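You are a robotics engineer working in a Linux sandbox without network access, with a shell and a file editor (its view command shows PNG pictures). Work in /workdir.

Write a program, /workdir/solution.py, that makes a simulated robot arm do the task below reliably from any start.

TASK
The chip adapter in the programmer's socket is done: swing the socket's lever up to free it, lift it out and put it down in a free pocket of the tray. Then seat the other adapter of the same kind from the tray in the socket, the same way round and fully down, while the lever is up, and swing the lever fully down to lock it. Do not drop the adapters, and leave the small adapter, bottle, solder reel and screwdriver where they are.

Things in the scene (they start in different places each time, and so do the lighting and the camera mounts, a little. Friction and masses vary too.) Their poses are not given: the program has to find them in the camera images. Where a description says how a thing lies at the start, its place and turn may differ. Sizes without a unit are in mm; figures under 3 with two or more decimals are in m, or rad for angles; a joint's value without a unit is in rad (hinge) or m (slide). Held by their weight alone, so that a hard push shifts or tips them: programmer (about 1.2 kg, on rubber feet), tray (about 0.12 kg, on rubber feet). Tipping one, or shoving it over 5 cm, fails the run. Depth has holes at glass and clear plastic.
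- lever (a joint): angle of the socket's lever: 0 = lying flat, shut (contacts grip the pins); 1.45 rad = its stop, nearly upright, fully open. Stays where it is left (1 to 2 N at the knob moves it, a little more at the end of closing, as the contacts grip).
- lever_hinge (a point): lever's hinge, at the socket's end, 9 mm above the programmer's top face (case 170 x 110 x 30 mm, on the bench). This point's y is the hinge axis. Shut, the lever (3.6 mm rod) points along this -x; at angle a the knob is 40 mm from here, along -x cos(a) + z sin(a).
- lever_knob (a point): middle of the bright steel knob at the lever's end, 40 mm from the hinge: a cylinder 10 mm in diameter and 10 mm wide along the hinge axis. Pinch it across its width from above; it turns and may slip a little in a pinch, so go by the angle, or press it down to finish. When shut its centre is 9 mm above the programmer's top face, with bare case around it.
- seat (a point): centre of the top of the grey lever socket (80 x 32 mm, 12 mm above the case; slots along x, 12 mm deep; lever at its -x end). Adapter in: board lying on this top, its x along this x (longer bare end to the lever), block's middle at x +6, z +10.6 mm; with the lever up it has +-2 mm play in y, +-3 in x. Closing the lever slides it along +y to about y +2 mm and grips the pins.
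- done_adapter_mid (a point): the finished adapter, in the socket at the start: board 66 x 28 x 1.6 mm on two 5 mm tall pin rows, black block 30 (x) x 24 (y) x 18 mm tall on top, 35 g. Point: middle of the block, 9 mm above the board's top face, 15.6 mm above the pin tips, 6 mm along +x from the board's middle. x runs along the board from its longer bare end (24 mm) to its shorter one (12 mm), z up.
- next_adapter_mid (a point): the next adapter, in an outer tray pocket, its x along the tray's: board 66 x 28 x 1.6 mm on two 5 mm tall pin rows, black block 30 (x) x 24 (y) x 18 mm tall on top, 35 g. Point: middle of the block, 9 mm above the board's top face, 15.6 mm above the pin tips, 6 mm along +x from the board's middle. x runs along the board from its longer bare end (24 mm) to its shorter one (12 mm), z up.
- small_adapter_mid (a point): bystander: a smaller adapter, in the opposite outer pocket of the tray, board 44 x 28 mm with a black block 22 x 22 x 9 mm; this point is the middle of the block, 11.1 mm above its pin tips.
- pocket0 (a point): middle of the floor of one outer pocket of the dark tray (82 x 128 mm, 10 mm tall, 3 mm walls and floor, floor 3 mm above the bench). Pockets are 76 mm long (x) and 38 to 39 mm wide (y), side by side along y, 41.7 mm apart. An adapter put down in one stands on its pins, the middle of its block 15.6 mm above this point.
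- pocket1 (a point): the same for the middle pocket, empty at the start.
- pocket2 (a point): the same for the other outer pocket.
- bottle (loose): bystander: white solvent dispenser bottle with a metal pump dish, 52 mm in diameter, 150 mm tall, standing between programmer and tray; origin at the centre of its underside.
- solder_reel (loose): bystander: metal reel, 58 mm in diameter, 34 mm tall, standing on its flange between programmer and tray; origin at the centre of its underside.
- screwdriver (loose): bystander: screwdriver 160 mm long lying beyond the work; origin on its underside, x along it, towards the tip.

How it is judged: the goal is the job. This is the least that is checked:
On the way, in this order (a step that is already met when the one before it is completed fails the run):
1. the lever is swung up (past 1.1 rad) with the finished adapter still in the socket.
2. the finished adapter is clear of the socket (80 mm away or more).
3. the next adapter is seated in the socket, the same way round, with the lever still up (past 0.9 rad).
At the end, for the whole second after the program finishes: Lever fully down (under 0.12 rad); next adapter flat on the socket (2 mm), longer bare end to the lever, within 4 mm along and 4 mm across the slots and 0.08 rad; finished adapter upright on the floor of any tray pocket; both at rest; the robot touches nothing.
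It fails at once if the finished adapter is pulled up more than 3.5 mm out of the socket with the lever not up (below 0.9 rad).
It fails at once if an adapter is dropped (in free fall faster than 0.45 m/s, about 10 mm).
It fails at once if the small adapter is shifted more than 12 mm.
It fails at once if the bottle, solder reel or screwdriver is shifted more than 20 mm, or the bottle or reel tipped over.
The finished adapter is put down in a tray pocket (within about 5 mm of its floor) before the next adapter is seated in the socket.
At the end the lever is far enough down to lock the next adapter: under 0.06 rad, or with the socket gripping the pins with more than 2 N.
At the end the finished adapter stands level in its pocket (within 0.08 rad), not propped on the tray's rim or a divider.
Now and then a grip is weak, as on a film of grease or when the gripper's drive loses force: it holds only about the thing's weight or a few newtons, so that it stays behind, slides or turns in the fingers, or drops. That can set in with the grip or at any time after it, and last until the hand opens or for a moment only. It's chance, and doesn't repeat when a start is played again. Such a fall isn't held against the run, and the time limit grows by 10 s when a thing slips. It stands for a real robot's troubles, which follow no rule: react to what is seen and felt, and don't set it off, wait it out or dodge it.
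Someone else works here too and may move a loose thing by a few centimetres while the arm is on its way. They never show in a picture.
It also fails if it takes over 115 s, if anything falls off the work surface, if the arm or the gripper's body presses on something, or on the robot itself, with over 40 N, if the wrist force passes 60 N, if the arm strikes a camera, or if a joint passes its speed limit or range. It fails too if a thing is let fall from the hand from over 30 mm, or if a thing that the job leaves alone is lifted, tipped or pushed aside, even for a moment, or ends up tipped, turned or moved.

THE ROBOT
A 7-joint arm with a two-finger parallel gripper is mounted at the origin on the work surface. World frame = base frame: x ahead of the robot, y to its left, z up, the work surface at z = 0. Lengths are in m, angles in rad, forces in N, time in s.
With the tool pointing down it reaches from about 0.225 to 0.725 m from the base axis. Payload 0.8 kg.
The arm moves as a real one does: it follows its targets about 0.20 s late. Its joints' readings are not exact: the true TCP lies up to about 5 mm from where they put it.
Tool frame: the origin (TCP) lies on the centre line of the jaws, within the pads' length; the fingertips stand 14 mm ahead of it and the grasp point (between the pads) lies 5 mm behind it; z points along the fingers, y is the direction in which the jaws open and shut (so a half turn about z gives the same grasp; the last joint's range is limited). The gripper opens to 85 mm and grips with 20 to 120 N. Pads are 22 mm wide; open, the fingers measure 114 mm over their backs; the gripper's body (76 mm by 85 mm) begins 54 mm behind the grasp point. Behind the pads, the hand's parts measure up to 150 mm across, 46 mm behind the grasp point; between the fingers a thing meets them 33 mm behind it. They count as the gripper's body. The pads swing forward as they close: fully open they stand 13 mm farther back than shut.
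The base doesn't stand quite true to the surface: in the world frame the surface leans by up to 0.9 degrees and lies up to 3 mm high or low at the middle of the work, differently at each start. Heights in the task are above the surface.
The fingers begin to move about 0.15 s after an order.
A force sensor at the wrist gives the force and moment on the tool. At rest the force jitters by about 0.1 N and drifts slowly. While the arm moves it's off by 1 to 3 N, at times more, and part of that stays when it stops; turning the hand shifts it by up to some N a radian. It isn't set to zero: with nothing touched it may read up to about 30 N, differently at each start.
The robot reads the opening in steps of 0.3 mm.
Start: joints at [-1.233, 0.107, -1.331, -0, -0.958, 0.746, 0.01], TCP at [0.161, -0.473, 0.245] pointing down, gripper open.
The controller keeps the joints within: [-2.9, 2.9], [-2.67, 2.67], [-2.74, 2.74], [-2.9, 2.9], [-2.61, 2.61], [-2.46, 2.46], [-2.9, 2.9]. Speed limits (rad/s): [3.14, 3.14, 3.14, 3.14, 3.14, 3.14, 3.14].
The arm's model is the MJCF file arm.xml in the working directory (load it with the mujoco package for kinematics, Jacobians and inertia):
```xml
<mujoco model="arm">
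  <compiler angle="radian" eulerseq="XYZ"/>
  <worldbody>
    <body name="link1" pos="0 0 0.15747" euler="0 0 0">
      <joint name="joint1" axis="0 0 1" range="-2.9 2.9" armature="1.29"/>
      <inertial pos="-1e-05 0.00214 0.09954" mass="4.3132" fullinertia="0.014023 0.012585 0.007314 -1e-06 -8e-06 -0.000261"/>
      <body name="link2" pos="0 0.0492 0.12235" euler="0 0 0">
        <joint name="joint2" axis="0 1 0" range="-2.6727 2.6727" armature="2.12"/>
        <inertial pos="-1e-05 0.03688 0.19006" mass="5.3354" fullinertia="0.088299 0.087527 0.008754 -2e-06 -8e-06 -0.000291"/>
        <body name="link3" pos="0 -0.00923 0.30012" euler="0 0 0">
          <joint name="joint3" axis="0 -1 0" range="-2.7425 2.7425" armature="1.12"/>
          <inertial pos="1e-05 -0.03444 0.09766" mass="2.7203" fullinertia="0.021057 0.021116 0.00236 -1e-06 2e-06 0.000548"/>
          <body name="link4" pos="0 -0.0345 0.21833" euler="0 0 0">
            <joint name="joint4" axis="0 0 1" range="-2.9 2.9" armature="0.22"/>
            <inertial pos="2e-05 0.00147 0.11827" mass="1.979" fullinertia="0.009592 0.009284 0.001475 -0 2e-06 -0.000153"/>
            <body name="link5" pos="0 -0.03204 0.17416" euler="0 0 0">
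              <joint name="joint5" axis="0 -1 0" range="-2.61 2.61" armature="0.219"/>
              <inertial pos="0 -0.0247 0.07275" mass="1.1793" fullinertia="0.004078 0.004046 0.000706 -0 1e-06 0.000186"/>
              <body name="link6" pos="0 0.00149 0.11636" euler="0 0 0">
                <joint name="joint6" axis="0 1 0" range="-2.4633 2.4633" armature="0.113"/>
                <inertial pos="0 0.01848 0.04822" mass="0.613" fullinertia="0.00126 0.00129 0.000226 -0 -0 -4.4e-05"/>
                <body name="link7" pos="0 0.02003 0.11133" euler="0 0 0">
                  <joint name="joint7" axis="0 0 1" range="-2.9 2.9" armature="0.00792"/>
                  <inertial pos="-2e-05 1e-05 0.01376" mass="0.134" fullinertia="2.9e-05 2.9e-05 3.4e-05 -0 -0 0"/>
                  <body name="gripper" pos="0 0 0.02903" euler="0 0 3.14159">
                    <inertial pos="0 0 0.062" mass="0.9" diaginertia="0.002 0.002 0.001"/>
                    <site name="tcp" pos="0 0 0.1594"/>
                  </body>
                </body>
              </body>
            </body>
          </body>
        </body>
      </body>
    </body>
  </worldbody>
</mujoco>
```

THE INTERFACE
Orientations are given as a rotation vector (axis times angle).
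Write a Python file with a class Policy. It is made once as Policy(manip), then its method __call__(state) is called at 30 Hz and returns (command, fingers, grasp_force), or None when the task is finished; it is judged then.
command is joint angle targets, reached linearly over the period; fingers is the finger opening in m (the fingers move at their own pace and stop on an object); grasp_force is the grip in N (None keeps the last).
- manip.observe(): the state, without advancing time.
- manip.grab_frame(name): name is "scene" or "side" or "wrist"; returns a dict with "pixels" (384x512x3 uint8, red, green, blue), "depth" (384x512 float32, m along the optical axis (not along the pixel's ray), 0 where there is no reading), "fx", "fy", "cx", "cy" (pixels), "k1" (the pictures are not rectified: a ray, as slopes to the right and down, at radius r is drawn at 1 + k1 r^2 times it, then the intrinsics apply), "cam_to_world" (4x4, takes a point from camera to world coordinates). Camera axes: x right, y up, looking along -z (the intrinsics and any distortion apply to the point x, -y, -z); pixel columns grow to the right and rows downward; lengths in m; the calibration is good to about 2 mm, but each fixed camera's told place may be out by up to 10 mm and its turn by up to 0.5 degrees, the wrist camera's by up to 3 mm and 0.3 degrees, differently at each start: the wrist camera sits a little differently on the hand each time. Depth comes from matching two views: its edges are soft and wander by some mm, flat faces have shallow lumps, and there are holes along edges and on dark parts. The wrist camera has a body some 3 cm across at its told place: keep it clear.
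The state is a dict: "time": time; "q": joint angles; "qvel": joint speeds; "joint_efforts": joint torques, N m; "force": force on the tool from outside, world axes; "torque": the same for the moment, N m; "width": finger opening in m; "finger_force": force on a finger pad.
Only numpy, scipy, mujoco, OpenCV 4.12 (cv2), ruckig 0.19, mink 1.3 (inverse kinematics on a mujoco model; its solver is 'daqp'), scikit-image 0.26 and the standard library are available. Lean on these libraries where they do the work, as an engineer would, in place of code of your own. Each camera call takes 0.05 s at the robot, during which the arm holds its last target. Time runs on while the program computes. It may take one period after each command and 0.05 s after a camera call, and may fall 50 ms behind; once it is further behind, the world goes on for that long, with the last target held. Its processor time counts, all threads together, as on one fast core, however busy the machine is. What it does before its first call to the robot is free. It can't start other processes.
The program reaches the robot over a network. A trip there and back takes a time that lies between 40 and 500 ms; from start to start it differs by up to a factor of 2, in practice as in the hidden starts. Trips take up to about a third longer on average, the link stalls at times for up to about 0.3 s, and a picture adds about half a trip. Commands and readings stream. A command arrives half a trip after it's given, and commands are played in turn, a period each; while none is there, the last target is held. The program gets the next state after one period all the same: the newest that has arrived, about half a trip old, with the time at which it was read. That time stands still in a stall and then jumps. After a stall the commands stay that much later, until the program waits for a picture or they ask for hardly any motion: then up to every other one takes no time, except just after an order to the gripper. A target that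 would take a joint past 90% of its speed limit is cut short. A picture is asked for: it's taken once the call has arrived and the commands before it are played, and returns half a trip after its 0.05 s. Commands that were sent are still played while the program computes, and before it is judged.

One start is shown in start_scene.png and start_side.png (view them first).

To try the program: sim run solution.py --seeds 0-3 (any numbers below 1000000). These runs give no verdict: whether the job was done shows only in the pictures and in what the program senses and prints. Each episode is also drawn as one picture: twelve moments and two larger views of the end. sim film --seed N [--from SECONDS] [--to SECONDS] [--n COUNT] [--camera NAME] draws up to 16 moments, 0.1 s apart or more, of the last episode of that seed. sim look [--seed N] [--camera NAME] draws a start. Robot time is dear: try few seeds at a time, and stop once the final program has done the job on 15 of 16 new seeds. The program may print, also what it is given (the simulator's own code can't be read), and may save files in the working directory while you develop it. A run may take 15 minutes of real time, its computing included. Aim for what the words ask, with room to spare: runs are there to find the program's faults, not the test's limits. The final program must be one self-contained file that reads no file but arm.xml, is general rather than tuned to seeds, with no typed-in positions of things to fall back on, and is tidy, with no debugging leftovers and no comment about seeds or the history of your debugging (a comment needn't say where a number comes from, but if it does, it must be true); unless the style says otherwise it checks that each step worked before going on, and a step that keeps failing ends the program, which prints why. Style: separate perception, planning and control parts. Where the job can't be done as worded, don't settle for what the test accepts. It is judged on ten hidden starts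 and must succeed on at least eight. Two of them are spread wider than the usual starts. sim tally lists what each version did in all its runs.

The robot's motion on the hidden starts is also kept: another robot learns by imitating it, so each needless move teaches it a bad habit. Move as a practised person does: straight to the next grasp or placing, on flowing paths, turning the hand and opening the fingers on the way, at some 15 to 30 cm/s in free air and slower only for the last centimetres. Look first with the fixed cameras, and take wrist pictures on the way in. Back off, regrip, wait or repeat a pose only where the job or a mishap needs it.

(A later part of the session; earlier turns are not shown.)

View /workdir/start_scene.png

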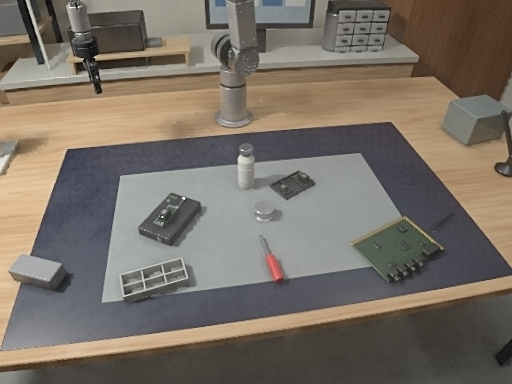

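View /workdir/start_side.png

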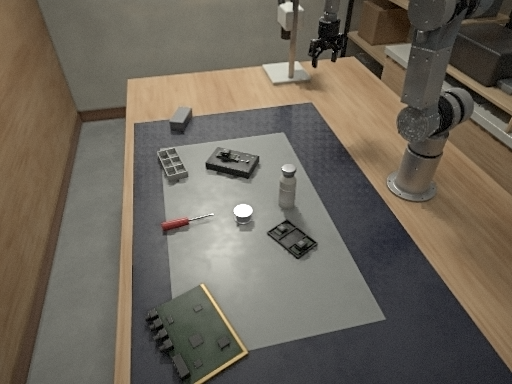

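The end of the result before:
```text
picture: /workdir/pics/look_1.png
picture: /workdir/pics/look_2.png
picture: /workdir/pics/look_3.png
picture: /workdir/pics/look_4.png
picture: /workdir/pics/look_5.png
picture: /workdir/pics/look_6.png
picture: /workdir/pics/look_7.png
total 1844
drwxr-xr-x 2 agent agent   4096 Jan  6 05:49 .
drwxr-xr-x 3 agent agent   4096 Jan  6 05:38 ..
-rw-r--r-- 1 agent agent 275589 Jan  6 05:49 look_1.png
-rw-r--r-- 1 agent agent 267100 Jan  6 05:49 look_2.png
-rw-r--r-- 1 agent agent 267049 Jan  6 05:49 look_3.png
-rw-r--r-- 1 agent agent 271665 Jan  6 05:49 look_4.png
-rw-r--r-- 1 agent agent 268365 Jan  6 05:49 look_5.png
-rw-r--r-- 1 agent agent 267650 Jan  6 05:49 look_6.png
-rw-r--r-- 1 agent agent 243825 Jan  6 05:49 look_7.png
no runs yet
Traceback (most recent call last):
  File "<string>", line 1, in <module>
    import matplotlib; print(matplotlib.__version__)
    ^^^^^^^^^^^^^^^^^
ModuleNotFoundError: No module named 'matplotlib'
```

```bash
cd /workdir; python -c "
import cv2,numpy as np
I=[cv2.imread(f'pics/look_{i}.png') for i in range(1,7)]
print(I[0].shape)
cv2.imwrite('m.png',np.vstack([np.hstack(I[:3]),np.hstack(I[3:])]))"
```

View /workdir/m.png

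View /workdir/pics/look_7.png

```text
(384, 512, 3)
```

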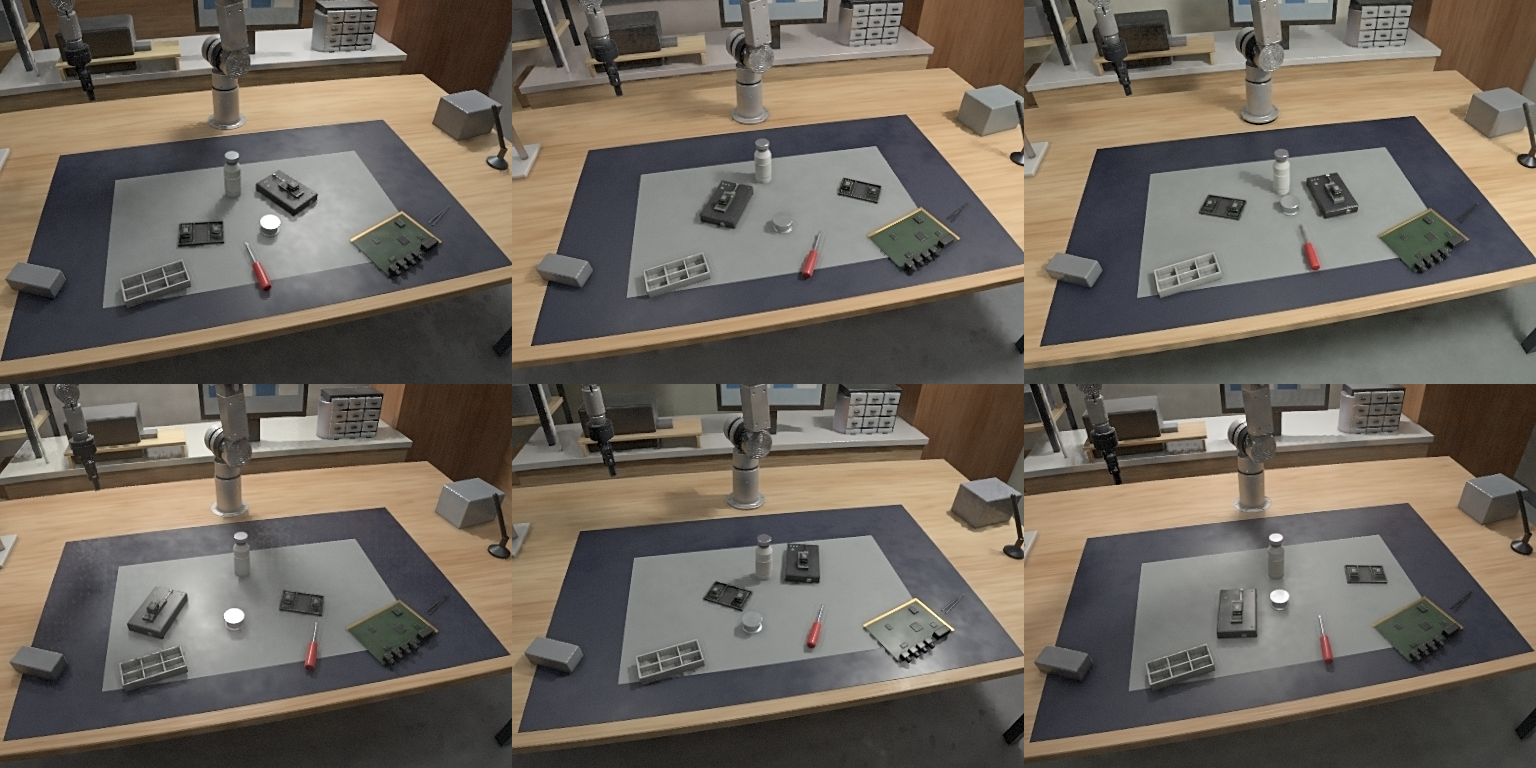

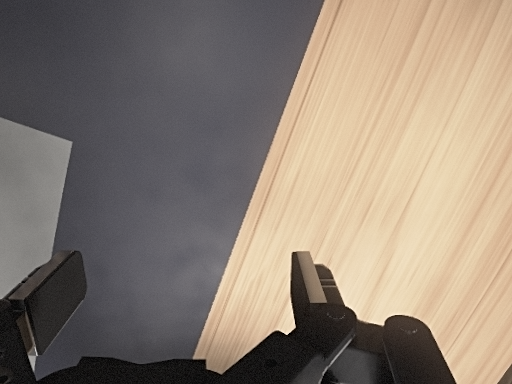

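```bash
cd /workdir; mkdir -p data; cat > snap.py <<'E'
import pickle,time,os,numpy as np
class Policy:
    def __init__(s,m): s.m=m
    def __call__(s,st):
        d={'st':st}
        for c in ('scene','side','wrist'):
            d[c]=s.m.grab_frame(c); print(c,s.m.observe()['time'])
        n=f'data/snap_{time.time():.3f}.pkl'
        pickle.dump(d,open(n,'wb')); print(n,st, list(d['wrist'].keys()))
        return None
E
time sim run snap.py --seeds 0-7; ls data
```

```text
seed 0: ran (2.09 s)
  peaks (forces smoothed over 0.04 s; joint_speed as a share of its limit): {'wrist_N': 0.13, 'joint_speed': 0.0}
  printed:
    scene 0.2
    side 0.4583
    wrist 0.725
    data/snap_1799214879.217.pkl {'time': 0.0, 'q': array([-1.23292854e+00,  1.06814125e-01, -1.34255850e+00,  1.31346371e-03,
           -9.61144351e-01,  7.46259951e-01,  1.01147197e-02]), 'qvel': array([ 7.99032550e-04, -1.65995330e-03, -1.83791853e-04,  2.00009477e-03,
            2.45469000e-03,  2.25335909e-03,  4.55100158e-05]), 'joint_efforts': array([-1.10078504e-01, -2.80594405e+01,  2.15711874e+01, -7.96298474e-01,
            1.80132692e+00,  4.90312377e-02,  2.03041611e-02]), 'force': array([  5.63783645,  11.0163802 , -18.46394781]), 'torque': array([ 0.35700645, -0.01604259,  0.09809347]), 'finger_force': 0.0, 'width': 0.085312} ['pixels', 'depth', 'fx', 'fy', 'cx', 'cy', 'k1', 'cam_to_world']
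seed 1: ran (2.43 s)
  peaks (forces smoothed over 0.04 s; joint_speed as a share of its limit): {'wrist_N': 0.2, 'joint_speed': 0.0}
  printed:
    scene 0.2667
    side 0.6417
    wrist 1.0167
    data/snap_1799214878.850.pkl {'time': 0.0, 'q': array([-1.23311982e+00,  1.15824109e-01, -1.33079193e+00,  1.19973255e-03,
           -9.61536485e-01,  7.46334191e-01,  1.00972627e-02]), 'qvel': array([ 0.00035155, -0.00266675,  0.00420055,  0.00215246,  0.00142046,
            0.00450162,  0.00055659]), 'joint_efforts': array([ 2.79862897e-01, -2.49821466e+01,  2.46039758e+01, -7.07187666e-01,
            1.98284413e+00,  6.22649704e-02,  1.99858788e-02]), 'force': array([  1.6903776 , -10.37357225,  -4.75770715]), 'torque': array([ 0.02682937, -0.01089462,  0.02183124]), 'finger_force': 0.0, 'width': 0.085312} ['pixels', 'depth', 'fx', 'fy', 'cx', 'cy', 'k1', 'cam_to_world']
seed 2: ran (2.57 s)
  peaks (forces smoothed over 0.04 s; joint_speed as a share of its limit): {'wrist_N': 0.14, 'joint_speed': 0.0}
  printed:
    scene 0.3
    side 0.7167
    wrist 1.1417
    data/snap_1799214878.797.pkl {'time': 0.0, 'q': array([-1.23286507e+00,  1.06822694e-01, -1.34256601e+00,  1.26344835e-03,
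           -9.61158571e-01,  7.46298391e-01,  1.01031713e-02]), 'qvel': array([ 0.00397359, -0.00036186,  0.00253503,  0.00024601,  0.00181789,
            0.00013526,  0.000716  ]), 'joint_efforts': array([-1.99880408e-01, -2.80271525e+01,  2.15507558e+01, -7.75982302e-01,
            1.81167839e+00,  4.74499755e-02, -3.51984226e-03]), 'force': array([ -0.41991309,  -4.05876174, -15.8110199 ]), 'torque': array([ 0.09170806, -0.2354845 ,  0.05710217]), 'finger_force': 0.0, 'width': 0.085312} ['pixels', 'depth', 'fx', 'fy', 'cx', 'cy', 'k1', 'cam_to_world']
seed 3: ran (2.13 s)
  peaks (forces smoothed over 0.04 s; joint_speed as a share of its limit): {'wrist_N': 0.59, 'joint_speed': 0.01}
  printed:
    scene 0.2
    side 0.4833
    wrist 0.7583
    data/snap_1799214878.471.pkl {'time': 0.0, 'q': array([-1.23277998e+00,  1.15807847e-01, -1.34226048e+00,  1.20808694e-03,
           -9.61003977e-01,  7.46106342e-01,  1.01061929e-02]), 'qvel': array([ 0.0038029 , -0.0192829 ,  0.01945942, -0.00113357,  0.00845464,
           -0.00437014, -0.00021105]), 'joint_efforts': array([-3.79838286e-01, -2.52935116e+01,  2.13734907e+01, -7.97243972e-01,
            1.77626022e+00,  1.10930395e-01,  2.45735036e-02]), 'force': array([ 5.16067488, -0.09556322,  0.33581613]), 'torque': array([-0.00553986, -0.06937797,  0.03746004]), 'finger_force': 0.0, 'width': 0.085312} ['pixels', 'depth', 'fx', 'fy', 'cx', 'cy', 'k1', 'cam_to_world']
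seed 4: ran (2.13 s)
  peaks (forces smoothed over 0.04 s; joint_speed as a share of its limit): {'wrist_N': 0.08, 'joint_speed': 0.0}
  printed:
    scene 0.2083
    side 0.4833
    wrist 0.7583
    data/snap_1799214881.982.pkl {'time': 0.0, 'q': array([-1.23306353e+00,  1.06820225e-01, -1.34255858e+00,  1.25499051e-03,
           -9.61087497e-01,  7.46207241e-01,  1.00865009e-02]), 'qvel': array([ 1.26855981e-03, -1.75049361e-03,  4.09815512e-04,  1.59722465e-03,
            1.63063738e-03, -1.21012585e-03, -7.58680251e-05]), 'joint_efforts': array([ 2.22340401e-01, -2.83034211e+01,  2.15356587e+01, -7.42397566e-01,
            1.76542582e+00,  1.04458691e-01, -8.88763668e-03]), 'force': array([-12.75891416,  -0.99907393,  -3.89849903]), 'torque': array([-0.05099562,  0.345555  ,  0.10519188]), 'finger_force': 0.0, 'width': 0.085312} ['pixels', 'depth', 'fx', 'fy', 'cx', 'cy', 'k1', 'cam_to_world']
seed 5: ran (2.53 s)
  peaks (forces smoothed over 0.04 s; joint_speed as a share of its limit): {'wrist_N': 0.23, 'joint_speed': 0.0}
  printed:
    scene 0.2917
    side 0.7083
    wrist 1.1167
    data/snap_1799214882.743.pkl {'time': 0.0, 'q': array([-1.23291780e+00,  1.15783833e-01, -1.33110234e+00,  1.23467712e-03,
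           -9.61585271e-01,  7.46377361e-01,  1.00847604e-02]), 'qvel': array([ 0.00145044, -0.00462212,  0.00290615,  0.00198384,  0.00010887,
           -0.00137341, -0.00124577]), 'joint_efforts': array([-1.49315378e-01, -2.47574721e+01,  2.52309110e+01, -8.04366928e-01,
            1.99265309e+00,  2.10139159e-02,  2.93350093e-02]), 'force': array([  2.59597613, -12.98477939,  -2.51177852]), 'torque': array([-0.87835604, -0.09762226, -0.39269016]), 'finger_force': 0.0, 'width': 0.085312} ['pixels', 'depth', 'fx', 'fy', 'cx', 'cy', 'k1', 'cam_to_world']
seed 6: ran (2.2 s)
  peaks (forces smoothed over 0.04 s; joint_speed as a share of its limit): {'wrist_N': 0.1, 'joint_speed': 0.0}
  printed:
    scene 0.2167
    side 0.5167
    wrist 0.8167
    data/snap_1799214882.430.pkl {'time': 0.0, 'q': array([-1.23307155e+00,  1.06699549e-01, -1.33070649e+00,  1.22943148e-03,
           -9.61520091e-01,  7.46351504e-01,  1.00990858e-02]), 'qvel': array([ 2.49393654e-03, -1.03651916e-03, -5.96130709e-04,  2.38539261e-03,
           -4.24032743e-06, -1.26084499e-03, -2.00792471e-04]), 'joint_efforts': array([ 2.18442670e-01, -2.77677317e+01,  2.45044268e+01, -7.40258329e-01,
            1.97614904e+00,  3.97280887e-02,  4.59813587e-03]), 'force': array([-5.82504651, 14.60277651,  1.64047382]), 'torque': array([ 0.45387185,  0.22860995, -0.42293035]), 'finger_force': 0.0, 'width': 0.085312} ['pixels', 'depth', 'fx', 'fy', 'cx', 'cy', 'k1', 'cam_to_world']
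seed 7: ran (2.14 s)
  peaks (forces smoothed over 0.04 s; joint_speed as a share of its limit): {'wrist_N': 0.16, 'joint_speed': 0.0}
  printed:
    scene 0.2083
    side 0.4917
    wrist 0.7667
    data/snap_1799214883.424.pkl {'time': 0.0, 'q': array([-1.23282846e+00,  1.06823151e-01, -1.34257308e+00,  1.24101441e-03,
           -9.61147979e-01,  7.46279313e-01,  1.00990705e-02]), 'qvel': array([ 0.00293985, -0.00082044,  0.00249766,  0.00091898,  0.00092252,
           -0.00099623, -0.00056478]), 'joint_efforts': array([-2.73246377e-01, -2.80346004e+01,  2.15380565e+01, -7.55422337e-01,
            1.80010966e+00,  2.18010532e-02,  2.19369694e-02]), 'force': array([  3.05769201, -10.26648299,   1.15828714]), 'torque': array([-0.2474902 , -0.08147836, -0.09227121]), 'finger_force': 0.0, 'width': 0.085312} ['pixels', 'depth', 'fx', 'fy', 'cx', 'cy', 'k1', 'cam_to_world']
8 run
snap_1799214878.471.pkl
snap_1799214878.797.pkl
snap_1799214878.850.pkl
snap_1799214879.217.pkl
snap_1799214881.982.pkl
snap_1799214882.430.pkl
snap_1799214882.743.pkl
snap_1799214883.424.pkl

real	0m8.854s
user	0m0.023s
sys	0m0.018s
```

```bash
cd /workdir/data; mv snap_*79.217.pkl s0.pkl; mv snap_*78.850.pkl s1.pkl; mv snap_*78.797.pkl s2.pkl; mv snap_*78.471.pkl s3.pkl; mv snap_*81.982.pkl s4.pkl; mv snap_*82.743.pkl s5.pkl; mv snap_*82.430.pkl s6.pkl; mv snap_*83.424.pkl s7.pkl; cd ..
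cat > a1.py <<'E'
import pickle,numpy as np,cv2,mujoco
np.set_printoptions(precision=4,suppress=True)
m=mujoco.MjModel.from_xml_path('arm.xml');D=mujoco.MjData(m)
def fk(q):
    D.qpos[:]=q;mujoco.mj_kinematics(m,D);T=np.eye(4);T[:3,:3]=D.site_xmat[0].reshape(3,3);T[:3,3]=D.site_xpos[0];return T
def cloud(f):
    v,u=np.mgrid[:384,:512];x=(u-f['cx'])/f['fx'];y=(v-f['cy'])/f['fy'];a,b=x,y
    for i in range(6):
        s=1+f['k1']*(a*a+b*b);a,b=x/s,y/s
    d=f['depth'];P=np.stack([a*d,-b*d,-d],-1);T=f['cam_to_world'];return P@T[:3,:3].T+T[:3,3]
if __name__=='__main__':
  rows=[]
  for s in range(8):
    d=pickle.load(open(f'data/s{s}.pkl','rb'))
    if s<3:
        for c in('scene','side','wrist'):
            f=d[c];print(c,[f[k] for k in('fx','fy','cx','cy','k1')]);print(f['cam_to_world'][:3])
        print(fk(d['st']['q']));print(np.linalg.inv(fk(d['st']['q']))@d['wrist']['cam_to_world'])
    r=[]
    for c in('scene','side'):
        P=cloud(d[c])[d[c]['depth']>0];P=P[np.argsort(P[:,2])]
        i=((P[:,0]-.1)/.004).astype(int);j=((P[:,1]+.5)/.004).astype(int);k=(i>=0)&(i<180)&(j>=0)&(j<250)
        H=np.zeros((180,250));H[i[k],j[k]]=P[k,2]+.015
        r.append(cv2.resize(cv2.applyColorMap(np.clip(H/.08*255,0,255).astype('u1'),cv2.COLORMAP_TURBO),None,fx=2,fy=2,interpolation=0))
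    rows.append(np.hstack(r))
  cv2.imwrite('m.png',np.vstack(rows[:4]))
E
python a1.py
```

View /workdir/m.png

```text
scene [372.40332999052066, 372.40332999052066, 253.8934515295714, 195.25015706660116, -0.08704979030260422]
[[ 0.1775 -0.6653  0.7252  1.3613]
 [ 0.984   0.1083 -0.1415 -0.1676]
 [ 0.0156  0.7387  0.6739  0.8169]]
side [371.42055756916545, 371.42055756916545, 251.94809240228037, 193.44923000173387, 0.027218402624795232]
[[-0.9856 -0.0956  0.1397  0.7255]
 [ 0.1679 -0.6562  0.7357  0.8158]
 [ 0.0213  0.7485  0.6628  0.8167]]
wrist [356.6628214347363, 356.6628214347363, 251.0377388560546, 186.61943137461037, -0.0789737063039287]
[[-0.9467  0.3074  0.0961  0.1605]
 [-0.322  -0.9017 -0.2886 -0.5482]
 [-0.002  -0.3042  0.9526  0.3674]]
[[ 0.3221 -0.9467 -0.0038  0.1597]
 [-0.9466 -0.3221  0.0148 -0.4683]
 [-0.0152 -0.0012 -0.9999  0.2394]
 [ 0.      0.      0.      1.    ]]
[[-0.      0.9571  0.2897  0.0739]
 [ 1.     -0.0002  0.0009  0.0248]
 [ 0.0009  0.2897 -0.9571 -0.1292]
 [ 0.      0.      0.      1.    ]]
scene [372.40332999052066, 372.40332999052066, 253.8934515295714, 195.25015706660116, -0.08704979030260422]
[[ 0.2082 -0.6359  0.7432  1.3751]
 [ 0.9781  0.1305 -0.1623 -0.1804]
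 [ 0.0062  0.7607  0.6491  0.7634]]
side [371.42055756916545, 371.42055756916545, 251.94809240228037, 193.44923000173387, 0.027218402624795232]
[[-0.9794 -0.135   0.1498  0.7352]
 [ 0.2017 -0.6444  0.7377  0.8372]
 [-0.0031  0.7527  0.6583  0.8191]]
wrist [356.6628214347363, 356.6628214347363, 251.0377388560546, 186.61943137461037, -0.0789737063039287]
[[-0.9468  0.3074  0.0955  0.1614]
 [-0.3218 -0.9024 -0.2866 -0.5513]
 [-0.002  -0.3021  0.9533  0.3684]]
[[ 0.3219 -0.9468 -0.0032  0.1607]
 [-0.9467 -0.3219  0.0126 -0.4716]
 [-0.0129 -0.0011 -0.9999  0.2404]
 [ 0.      0.      0.      1.    ]]
[[-0.      0.9571  0.2898  0.074 ]
 [ 1.     -0.0002  0.0009  0.0248]
 [ 0.0009  0.2898 -0.9571 -0.1291]
 [ 0.      0.      0.      1.    ]]
scene [372.40332999052066, 372.40332999052066, 253.8934515295714, 195.25015706660116, -0.08704979030260422]
[[ 0.1707 -0.6628  0.7291  1.377 ]
 [ 0.9853  0.117  -0.1244 -0.1597]
 [-0.0029  0.7396  0.673   0.7976]]
side [371.42055756916545, 371.42055756916545, 251.94809240228037, 193.44923000173387, 0.027218402624795232]
[[-0.9881 -0.104   0.1133  0.7201]
 [ 0.1538 -0.6679  0.7282  0.8341]
 [ 0.      0.737   0.6759  0.8532]]
wrist [356.6628214347363, 356.6628214347363, 251.0377388560546, 186.61943137461037, -0.0789737063039287]
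[[-0.9467  0.3074  0.0962  0.1605]
 [-0.3221 -0.9016 -0.2887 -0.5481]
 [-0.002  -0.3043  0.9526  0.3674]]
[[ 0.3221 -0.9467 -0.0039  0.1597]
 [-0.9466 -0.3221  0.0148 -0.4682]
 [-0.0153 -0.0011 -0.9999  0.2394]
 [ 0.      0.      0.      1.    ]]
[[-0.0001  0.9571  0.2897  0.0739]
 [ 1.     -0.0002  0.0009  0.0249]
 [ 0.0009  0.2897 -0.9571 -0.1291]
 [ 0.      0.      0.      1.    ]]
```

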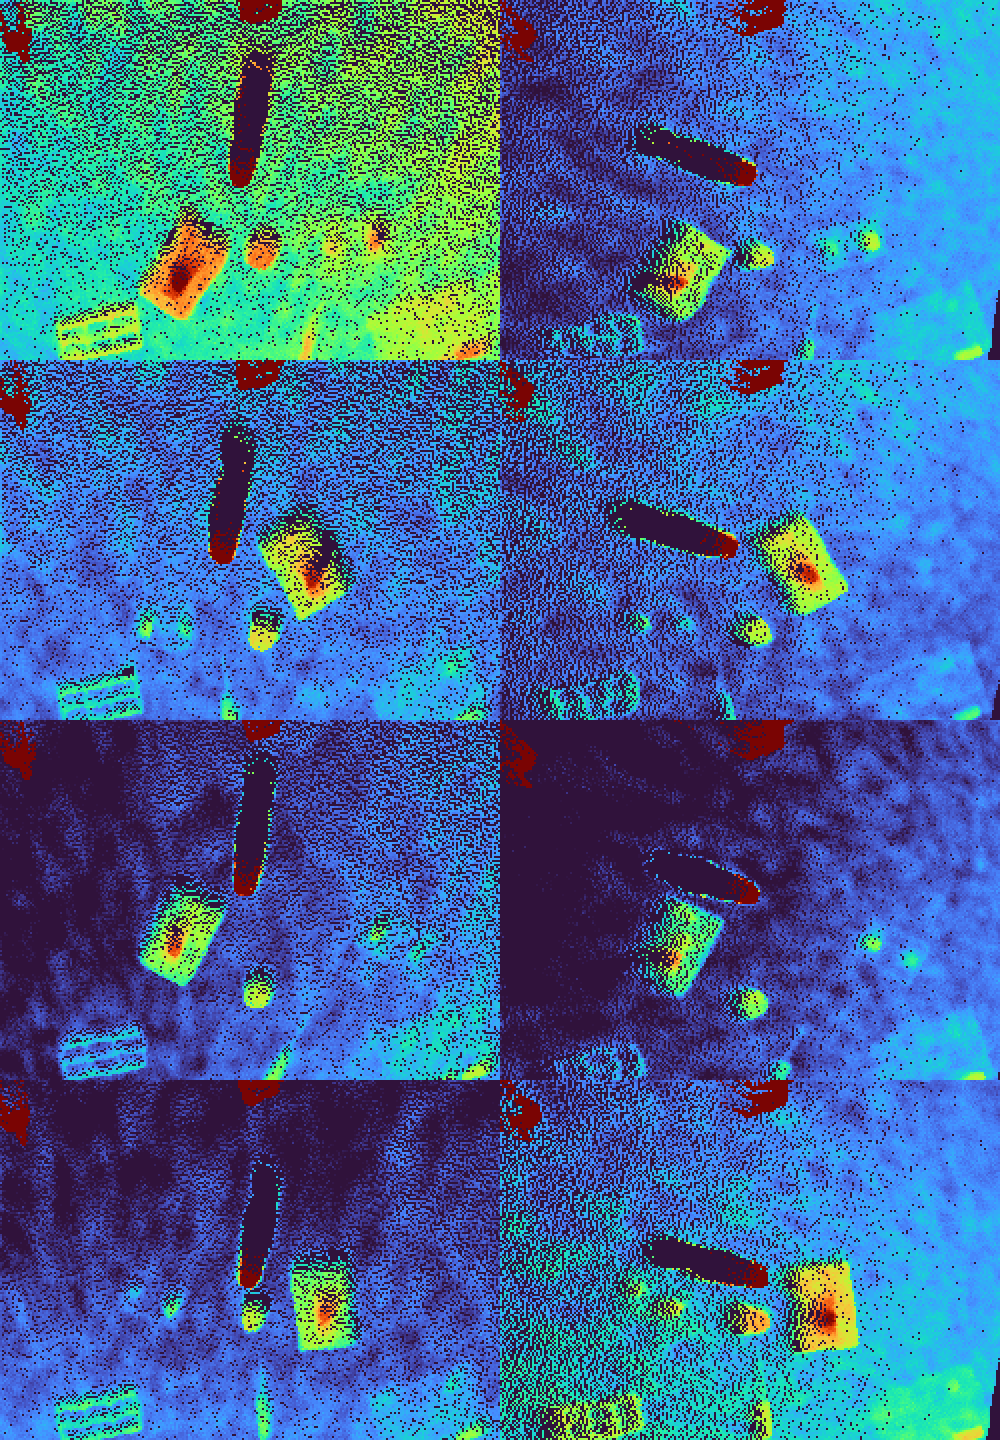

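```bash
cd /workdir; cat > a2.py <<'E'
from a1 import *
import time
def level(f):
    P=cloud(f);c=f['cam_to_world'][:3,3]
    ok=(f['depth']>0)&(P[...,0]>.15)&(P[...,0]<.8)&(abs(P[...,1])<.5)
    Q=P[ok][::7];k=abs(Q[:,2]-np.median(Q[:,2]))<.02
    A=np.c_[Q[:,0]-.5,Q[:,1],np.ones(len(Q))]
    for t in(.01,.006,.004):
        w=np.linalg.lstsq(A[k],Q[k,2],rcond=None)[0];k=abs(A@w-Q[:,2])<t
    return w,np.std((A@w-Q[:,2])[k])
def proj(f,P):
    T=f['cam_to_world'];p=(P-T[:3,3])@T[:3,:3];a=p[...,0]/-p[...,2];b=p[...,1]/p[...,2];s=1+f['k1']*(a*a+b*b)
    return np.stack([a*s*f['fx']+f['cx'],b*s*f['fy']+f['cy']],-1)
if __name__=='__main__':
  print(fk([-1.233, 0.107, -1.331, -0, -0.958, 0.746, 0.01]))
  rows=[]
  for s in range(8):
    d=pickle.load(open(f'data/s{s}.pkl','rb'));r=[]
    for c in('scene','side'):
        print(s,c,level(d[c]))
        X,Y=np.mgrid[.15:.85:.002,-.48:.48:.002];uv=proj(d[c],np.stack([X,Y,0*X+.005],-1)).astype('f4')
        r.append(cv2.remap(d[c]['pixels'][...,::-1].copy(),uv,None,1))
    rows.append(np.hstack(r))
  cv2.imwrite('m.png',np.hstack([np.vstack(rows[:4]),np.vstack(rows[4:])]))
E
python a2.py
```

View /workdir/m.png

```text
[[ 0.322  -0.9468 -0.0001  0.1609]
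 [-0.9468 -0.322   0.0004 -0.4733]
 [-0.0004  0.     -1.      0.2449]
 [ 0.      0.      0.      1.    ]]
0 scene (array([-0.0043,  0.0158,  0.0165]), np.float64(0.0020225296736028717))
0 side (array([-0.0036,  0.0132, -0.0027]), np.float64(0.0019748162127494915))
1 scene (array([-0.0071,  0.0043, -0.0005]), np.float64(0.002002721980665355))
1 side (array([-0.0128, -0.0019, -0.0021]), np.float64(0.0020114146064587873))
2 scene (array([ 0.0064,  0.0206, -0.0072]), np.float64(0.0020792244890520018))
2 side (array([ 0.0134,  0.0155, -0.0112]), np.float64(0.002027451051386357))
3 scene (array([ 0.0204,  0.0032, -0.0081]), np.float64(0.002087132961269033))
3 side (array([ 0.0204, -0.0033,  0.0042]), np.float64(0.0020312005780847167))
4 scene (array([-0.0082, -0.0013,  0.01  ]), np.float64(0.0020447671931245587))
4 side (array([-0.0092,  0.0023, -0.0032]), np.float64(0.0019996735456640617))
5 scene (array([-0.0017,  0.0106,  0.0041]), np.float64(0.0020547103987751166))
5 side (array([ 0.0046,  0.0184, -0.0025]), np.float64(0.0020131992905620733))
6 scene (array([-0.0034,  0.0033,  0.0001]), np.float64(0.002037895150468776))
6 side (array([-0.0018,  0.0032,  0.0073]), np.float64(0.0020166470226898724))
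7 scene (array([0.003 , 0.0158, 0.0097]), np.float64(0.002022126145276828))
7 side (array([0.01  , 0.0132, 0.0018]), np.float64(0.002015477637204009))
```

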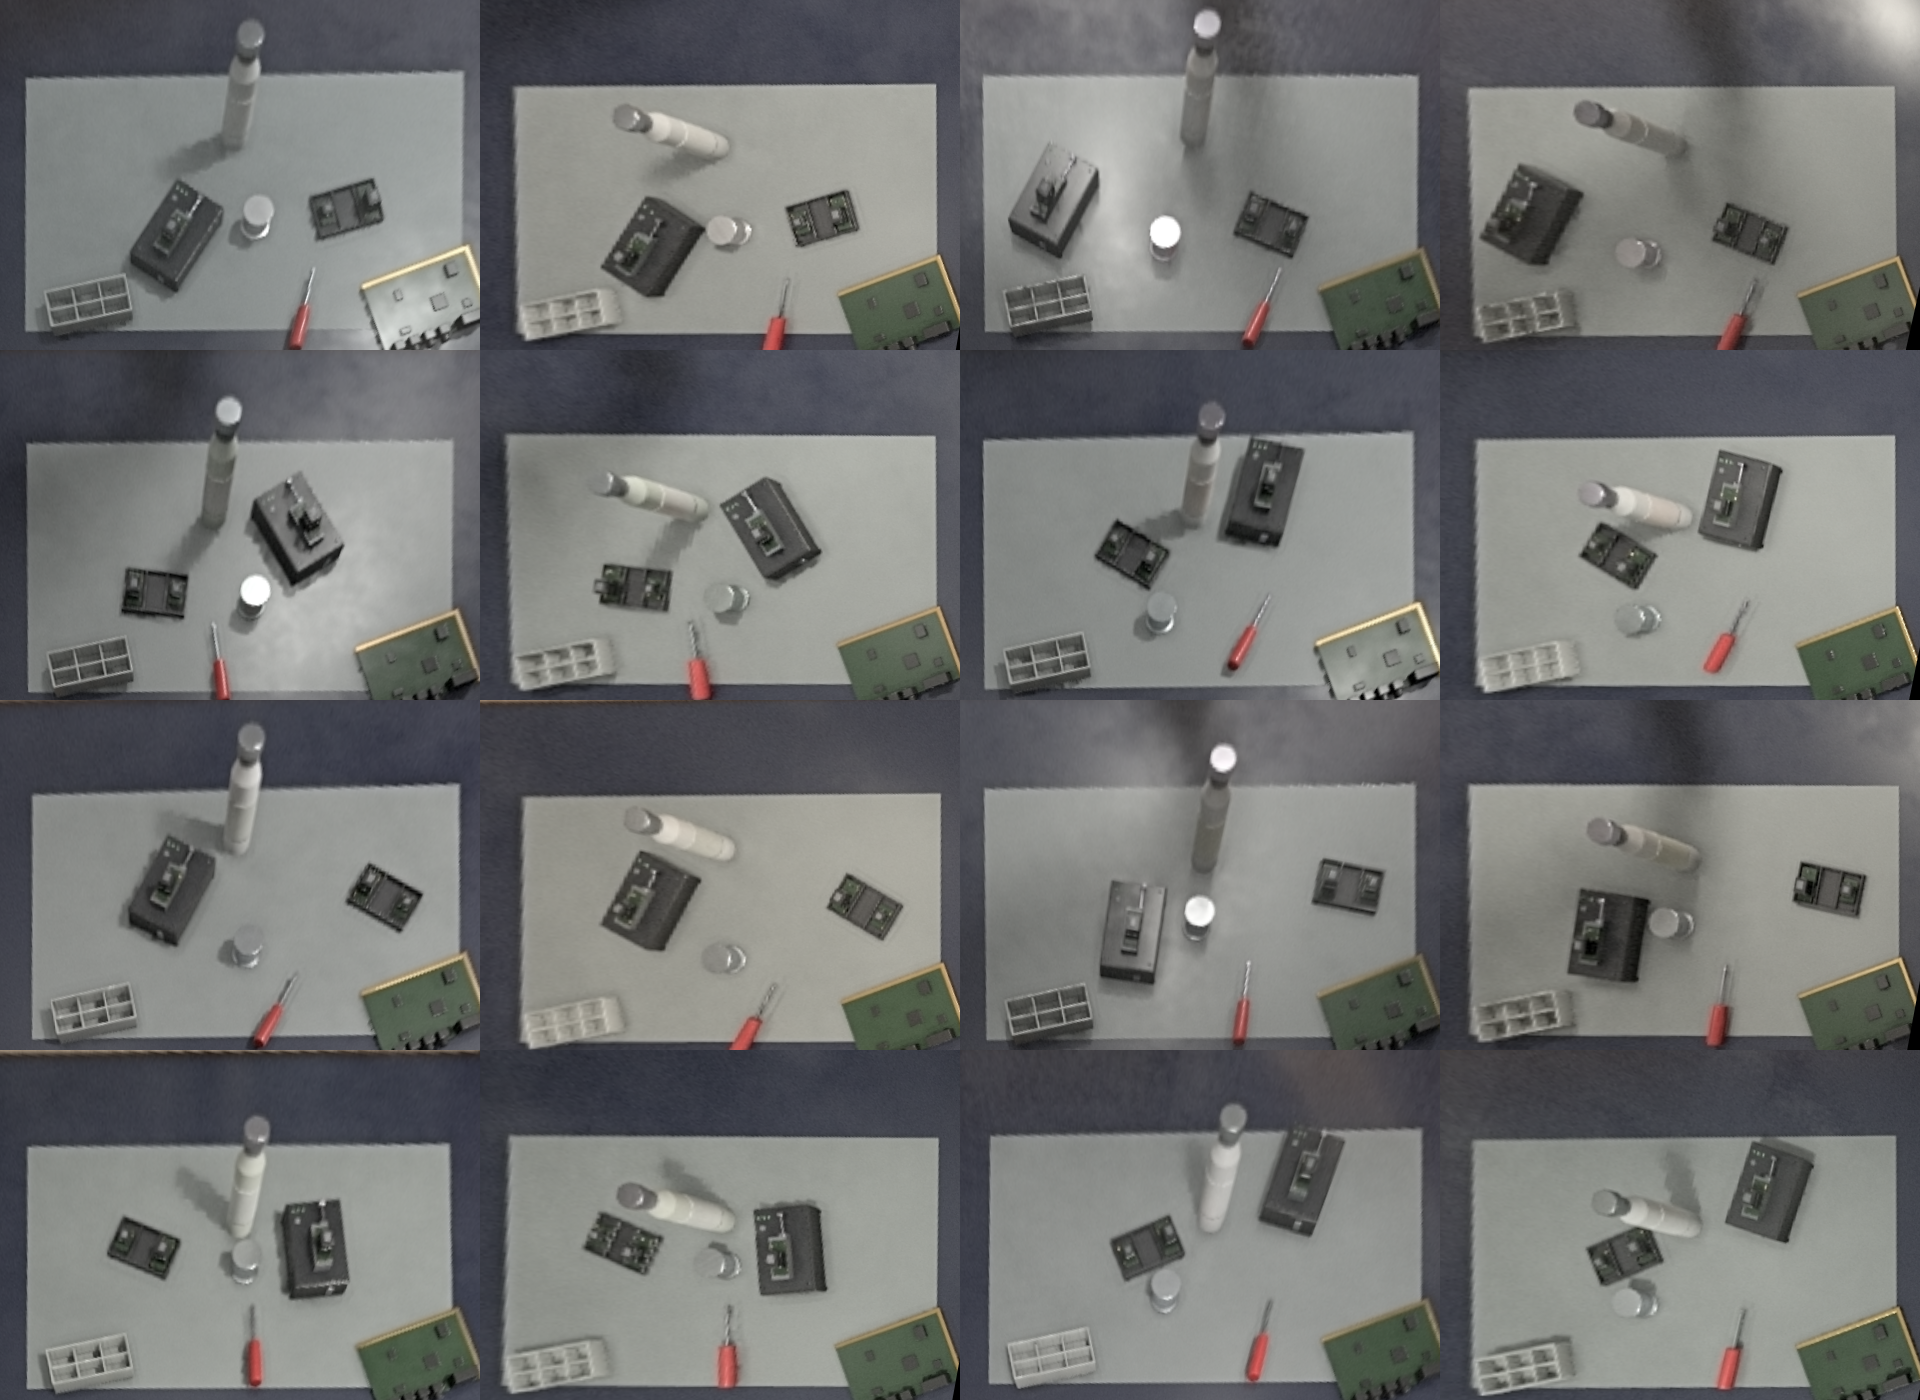

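```bash
cd /workdir; cat > ex_base.py <<'E'
import pickle,time,numpy as np,cv2,mujoco,mink
from scipy.spatial.transform import Rotation as Rot
cv2.setNumThreads(1)
def pose(p,yaw):
    T=np.eye(4);T[:3,:3]=Rot.from_euler('z',yaw).as_matrix()@np.diag([1,-1,-1.]);T[:3,3]=p;return T
class Base:
    def __init__(s,m):
        s.m=m;s.M=mujoco.MjModel.from_xml_path('arm.xml');s.c=mink.Configuration(s.M)
        s.t=mink.FrameTask('tcp','site',1.,.3);s.p=mink.PostureTask(s.M,cost=np.array([0,0,0,1,0,1,0])*.02)
        s.q0=np.array([-1.233, 0.107, -1.331, -0, -0.958, 0.746, 0.01]);s.p.set_target(s.q0);s.c.update(s.q0)
        T=s.c.get_transform_frame_to_world('tcp','site').as_matrix();s.x=np.r_[T[:3,3],np.arctan2(T[1,0],T[0,0])]
        s.w=.085;s.f=20;s.log=[];s.fr=[];s.g=s.run()
    def ik(s,x):
        s.t.set_target(mink.SE3.from_matrix(pose(x[:3],x[3])))
        for i in range(3): s.c.integrate_inplace(mink.solve_ik(s.c,[s.t,s.p],1.,'daqp',damping=1e-6),1.)
        s.x=x;return s.c.q.copy()
    def go(s,x,T):
        a=s.x.copy();n=int(T*30)
        for i in range(1,n+1):
            u=i/n;yield s.ik(a+(np.array(x)-a)*(10*u**3-15*u**4+6*u**5))
    def wait(s,T):
        for i in range(int(T*30)): yield s.c.q.copy()
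    def snap(s,tag):
        f=s.m.grab_frame('wrist');f.update(tag=tag,st=s.m.observe(),cmd=s.c.q.copy(),x=s.x.copy());s.fr.append(f)
    def __call__(s,st):
        s.st=st;q=next(s.g,None)
        if q is None:
            pickle.dump((s.log,s.fr),open(s.name,'wb'));return None
        s.log.append((st,q,s.w));return q,s.w,s.f
E
cat ex_base.py - > ex1.py <<'E'
class Policy(Base):
    name='data/ex1.pkl'
    def run(s):
        P=np.array([.61,-.12]);y=-.55;T=np.array([.575,.21]);ty=.27
        yield from s.go([*P,.22,y],3);s.snap('p22');yield from s.wait(.7);s.snap('p22b')
        s.w=.03
        yield from s.go([*P,.14,y],1);yield from s.wait(.6);s.snap('p14')
        yield from s.go([*P,.095,y],1);yield from s.wait(.6);s.snap('p09')
        K=P-.07*np.array([np.cos(y),np.sin(y)])
        s.w=.01
        yield from s.go([*K,.095,y],1);yield from s.wait(.6);s.snap('k09')
        s.w=0
        yield from s.go([*P,.14,y],1);yield from s.wait(.6);s.snap('p14 from below')
        s.w=.045
        yield from s.go([*P,.14,y-1.57],1.5);yield from s.wait(.6);s.snap('p14 -90')
        yield from s.go([*P,.14,y+1.57],2.8);yield from s.wait(.6);s.snap('p14 +90')
        yield from s.go([*P,.22,y],1.5)
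        s.w=.03
        yield from s.go([*T,.22,ty],2);yield from s.wait(.6);s.snap('t22')
        yield from s.go([*T,.12,ty],1);yield from s.wait(.6);s.snap('t12')
        yield from s.go([*T,.06,ty],1);yield from s.wait(.6);s.snap('t06')
        yield from s.go([*T,.08,ty+1.57],1.5);yield from s.wait(.6);s.snap('t08 90')
E
sim run ex1.py --seeds 0; python -c "
import pickle,cv2,numpy as np
l,F=pickle.load(open('data/ex1.pkl','rb'))
I=[f['pixels'][...,::-1] for f in F]
cv2.imwrite('m.png',np.vstack([np.hstack(I[i:i+3]) for i in range(0,12,3)]))
from a1 import cloud
I=[cv2.applyColorMap((np.clip((cloud(f)[...,2]+.01)/.08*255,1,255)*(f['depth']>0)).astype('u1'),cv2.COLORMAP_TURBO) for f in F]
cv2.imwrite('m2.png',np.vstack([np.hstack(I[i:i+3]) for i in range(0,12,3)]))
"
```

View /workdir/m.png

View /workdir/m2.png

```text
seed 0: ran (29.55 s, 0.05 s of it while the program computed)
  peaks (forces smoothed over 0.04 s; joint_speed as a share of its limit): {'wrist_N': 0.79, 'joint_speed': 0.66}
seed 0 drawn, picture: /workdir/pics/film_9_0.png
1 run
```

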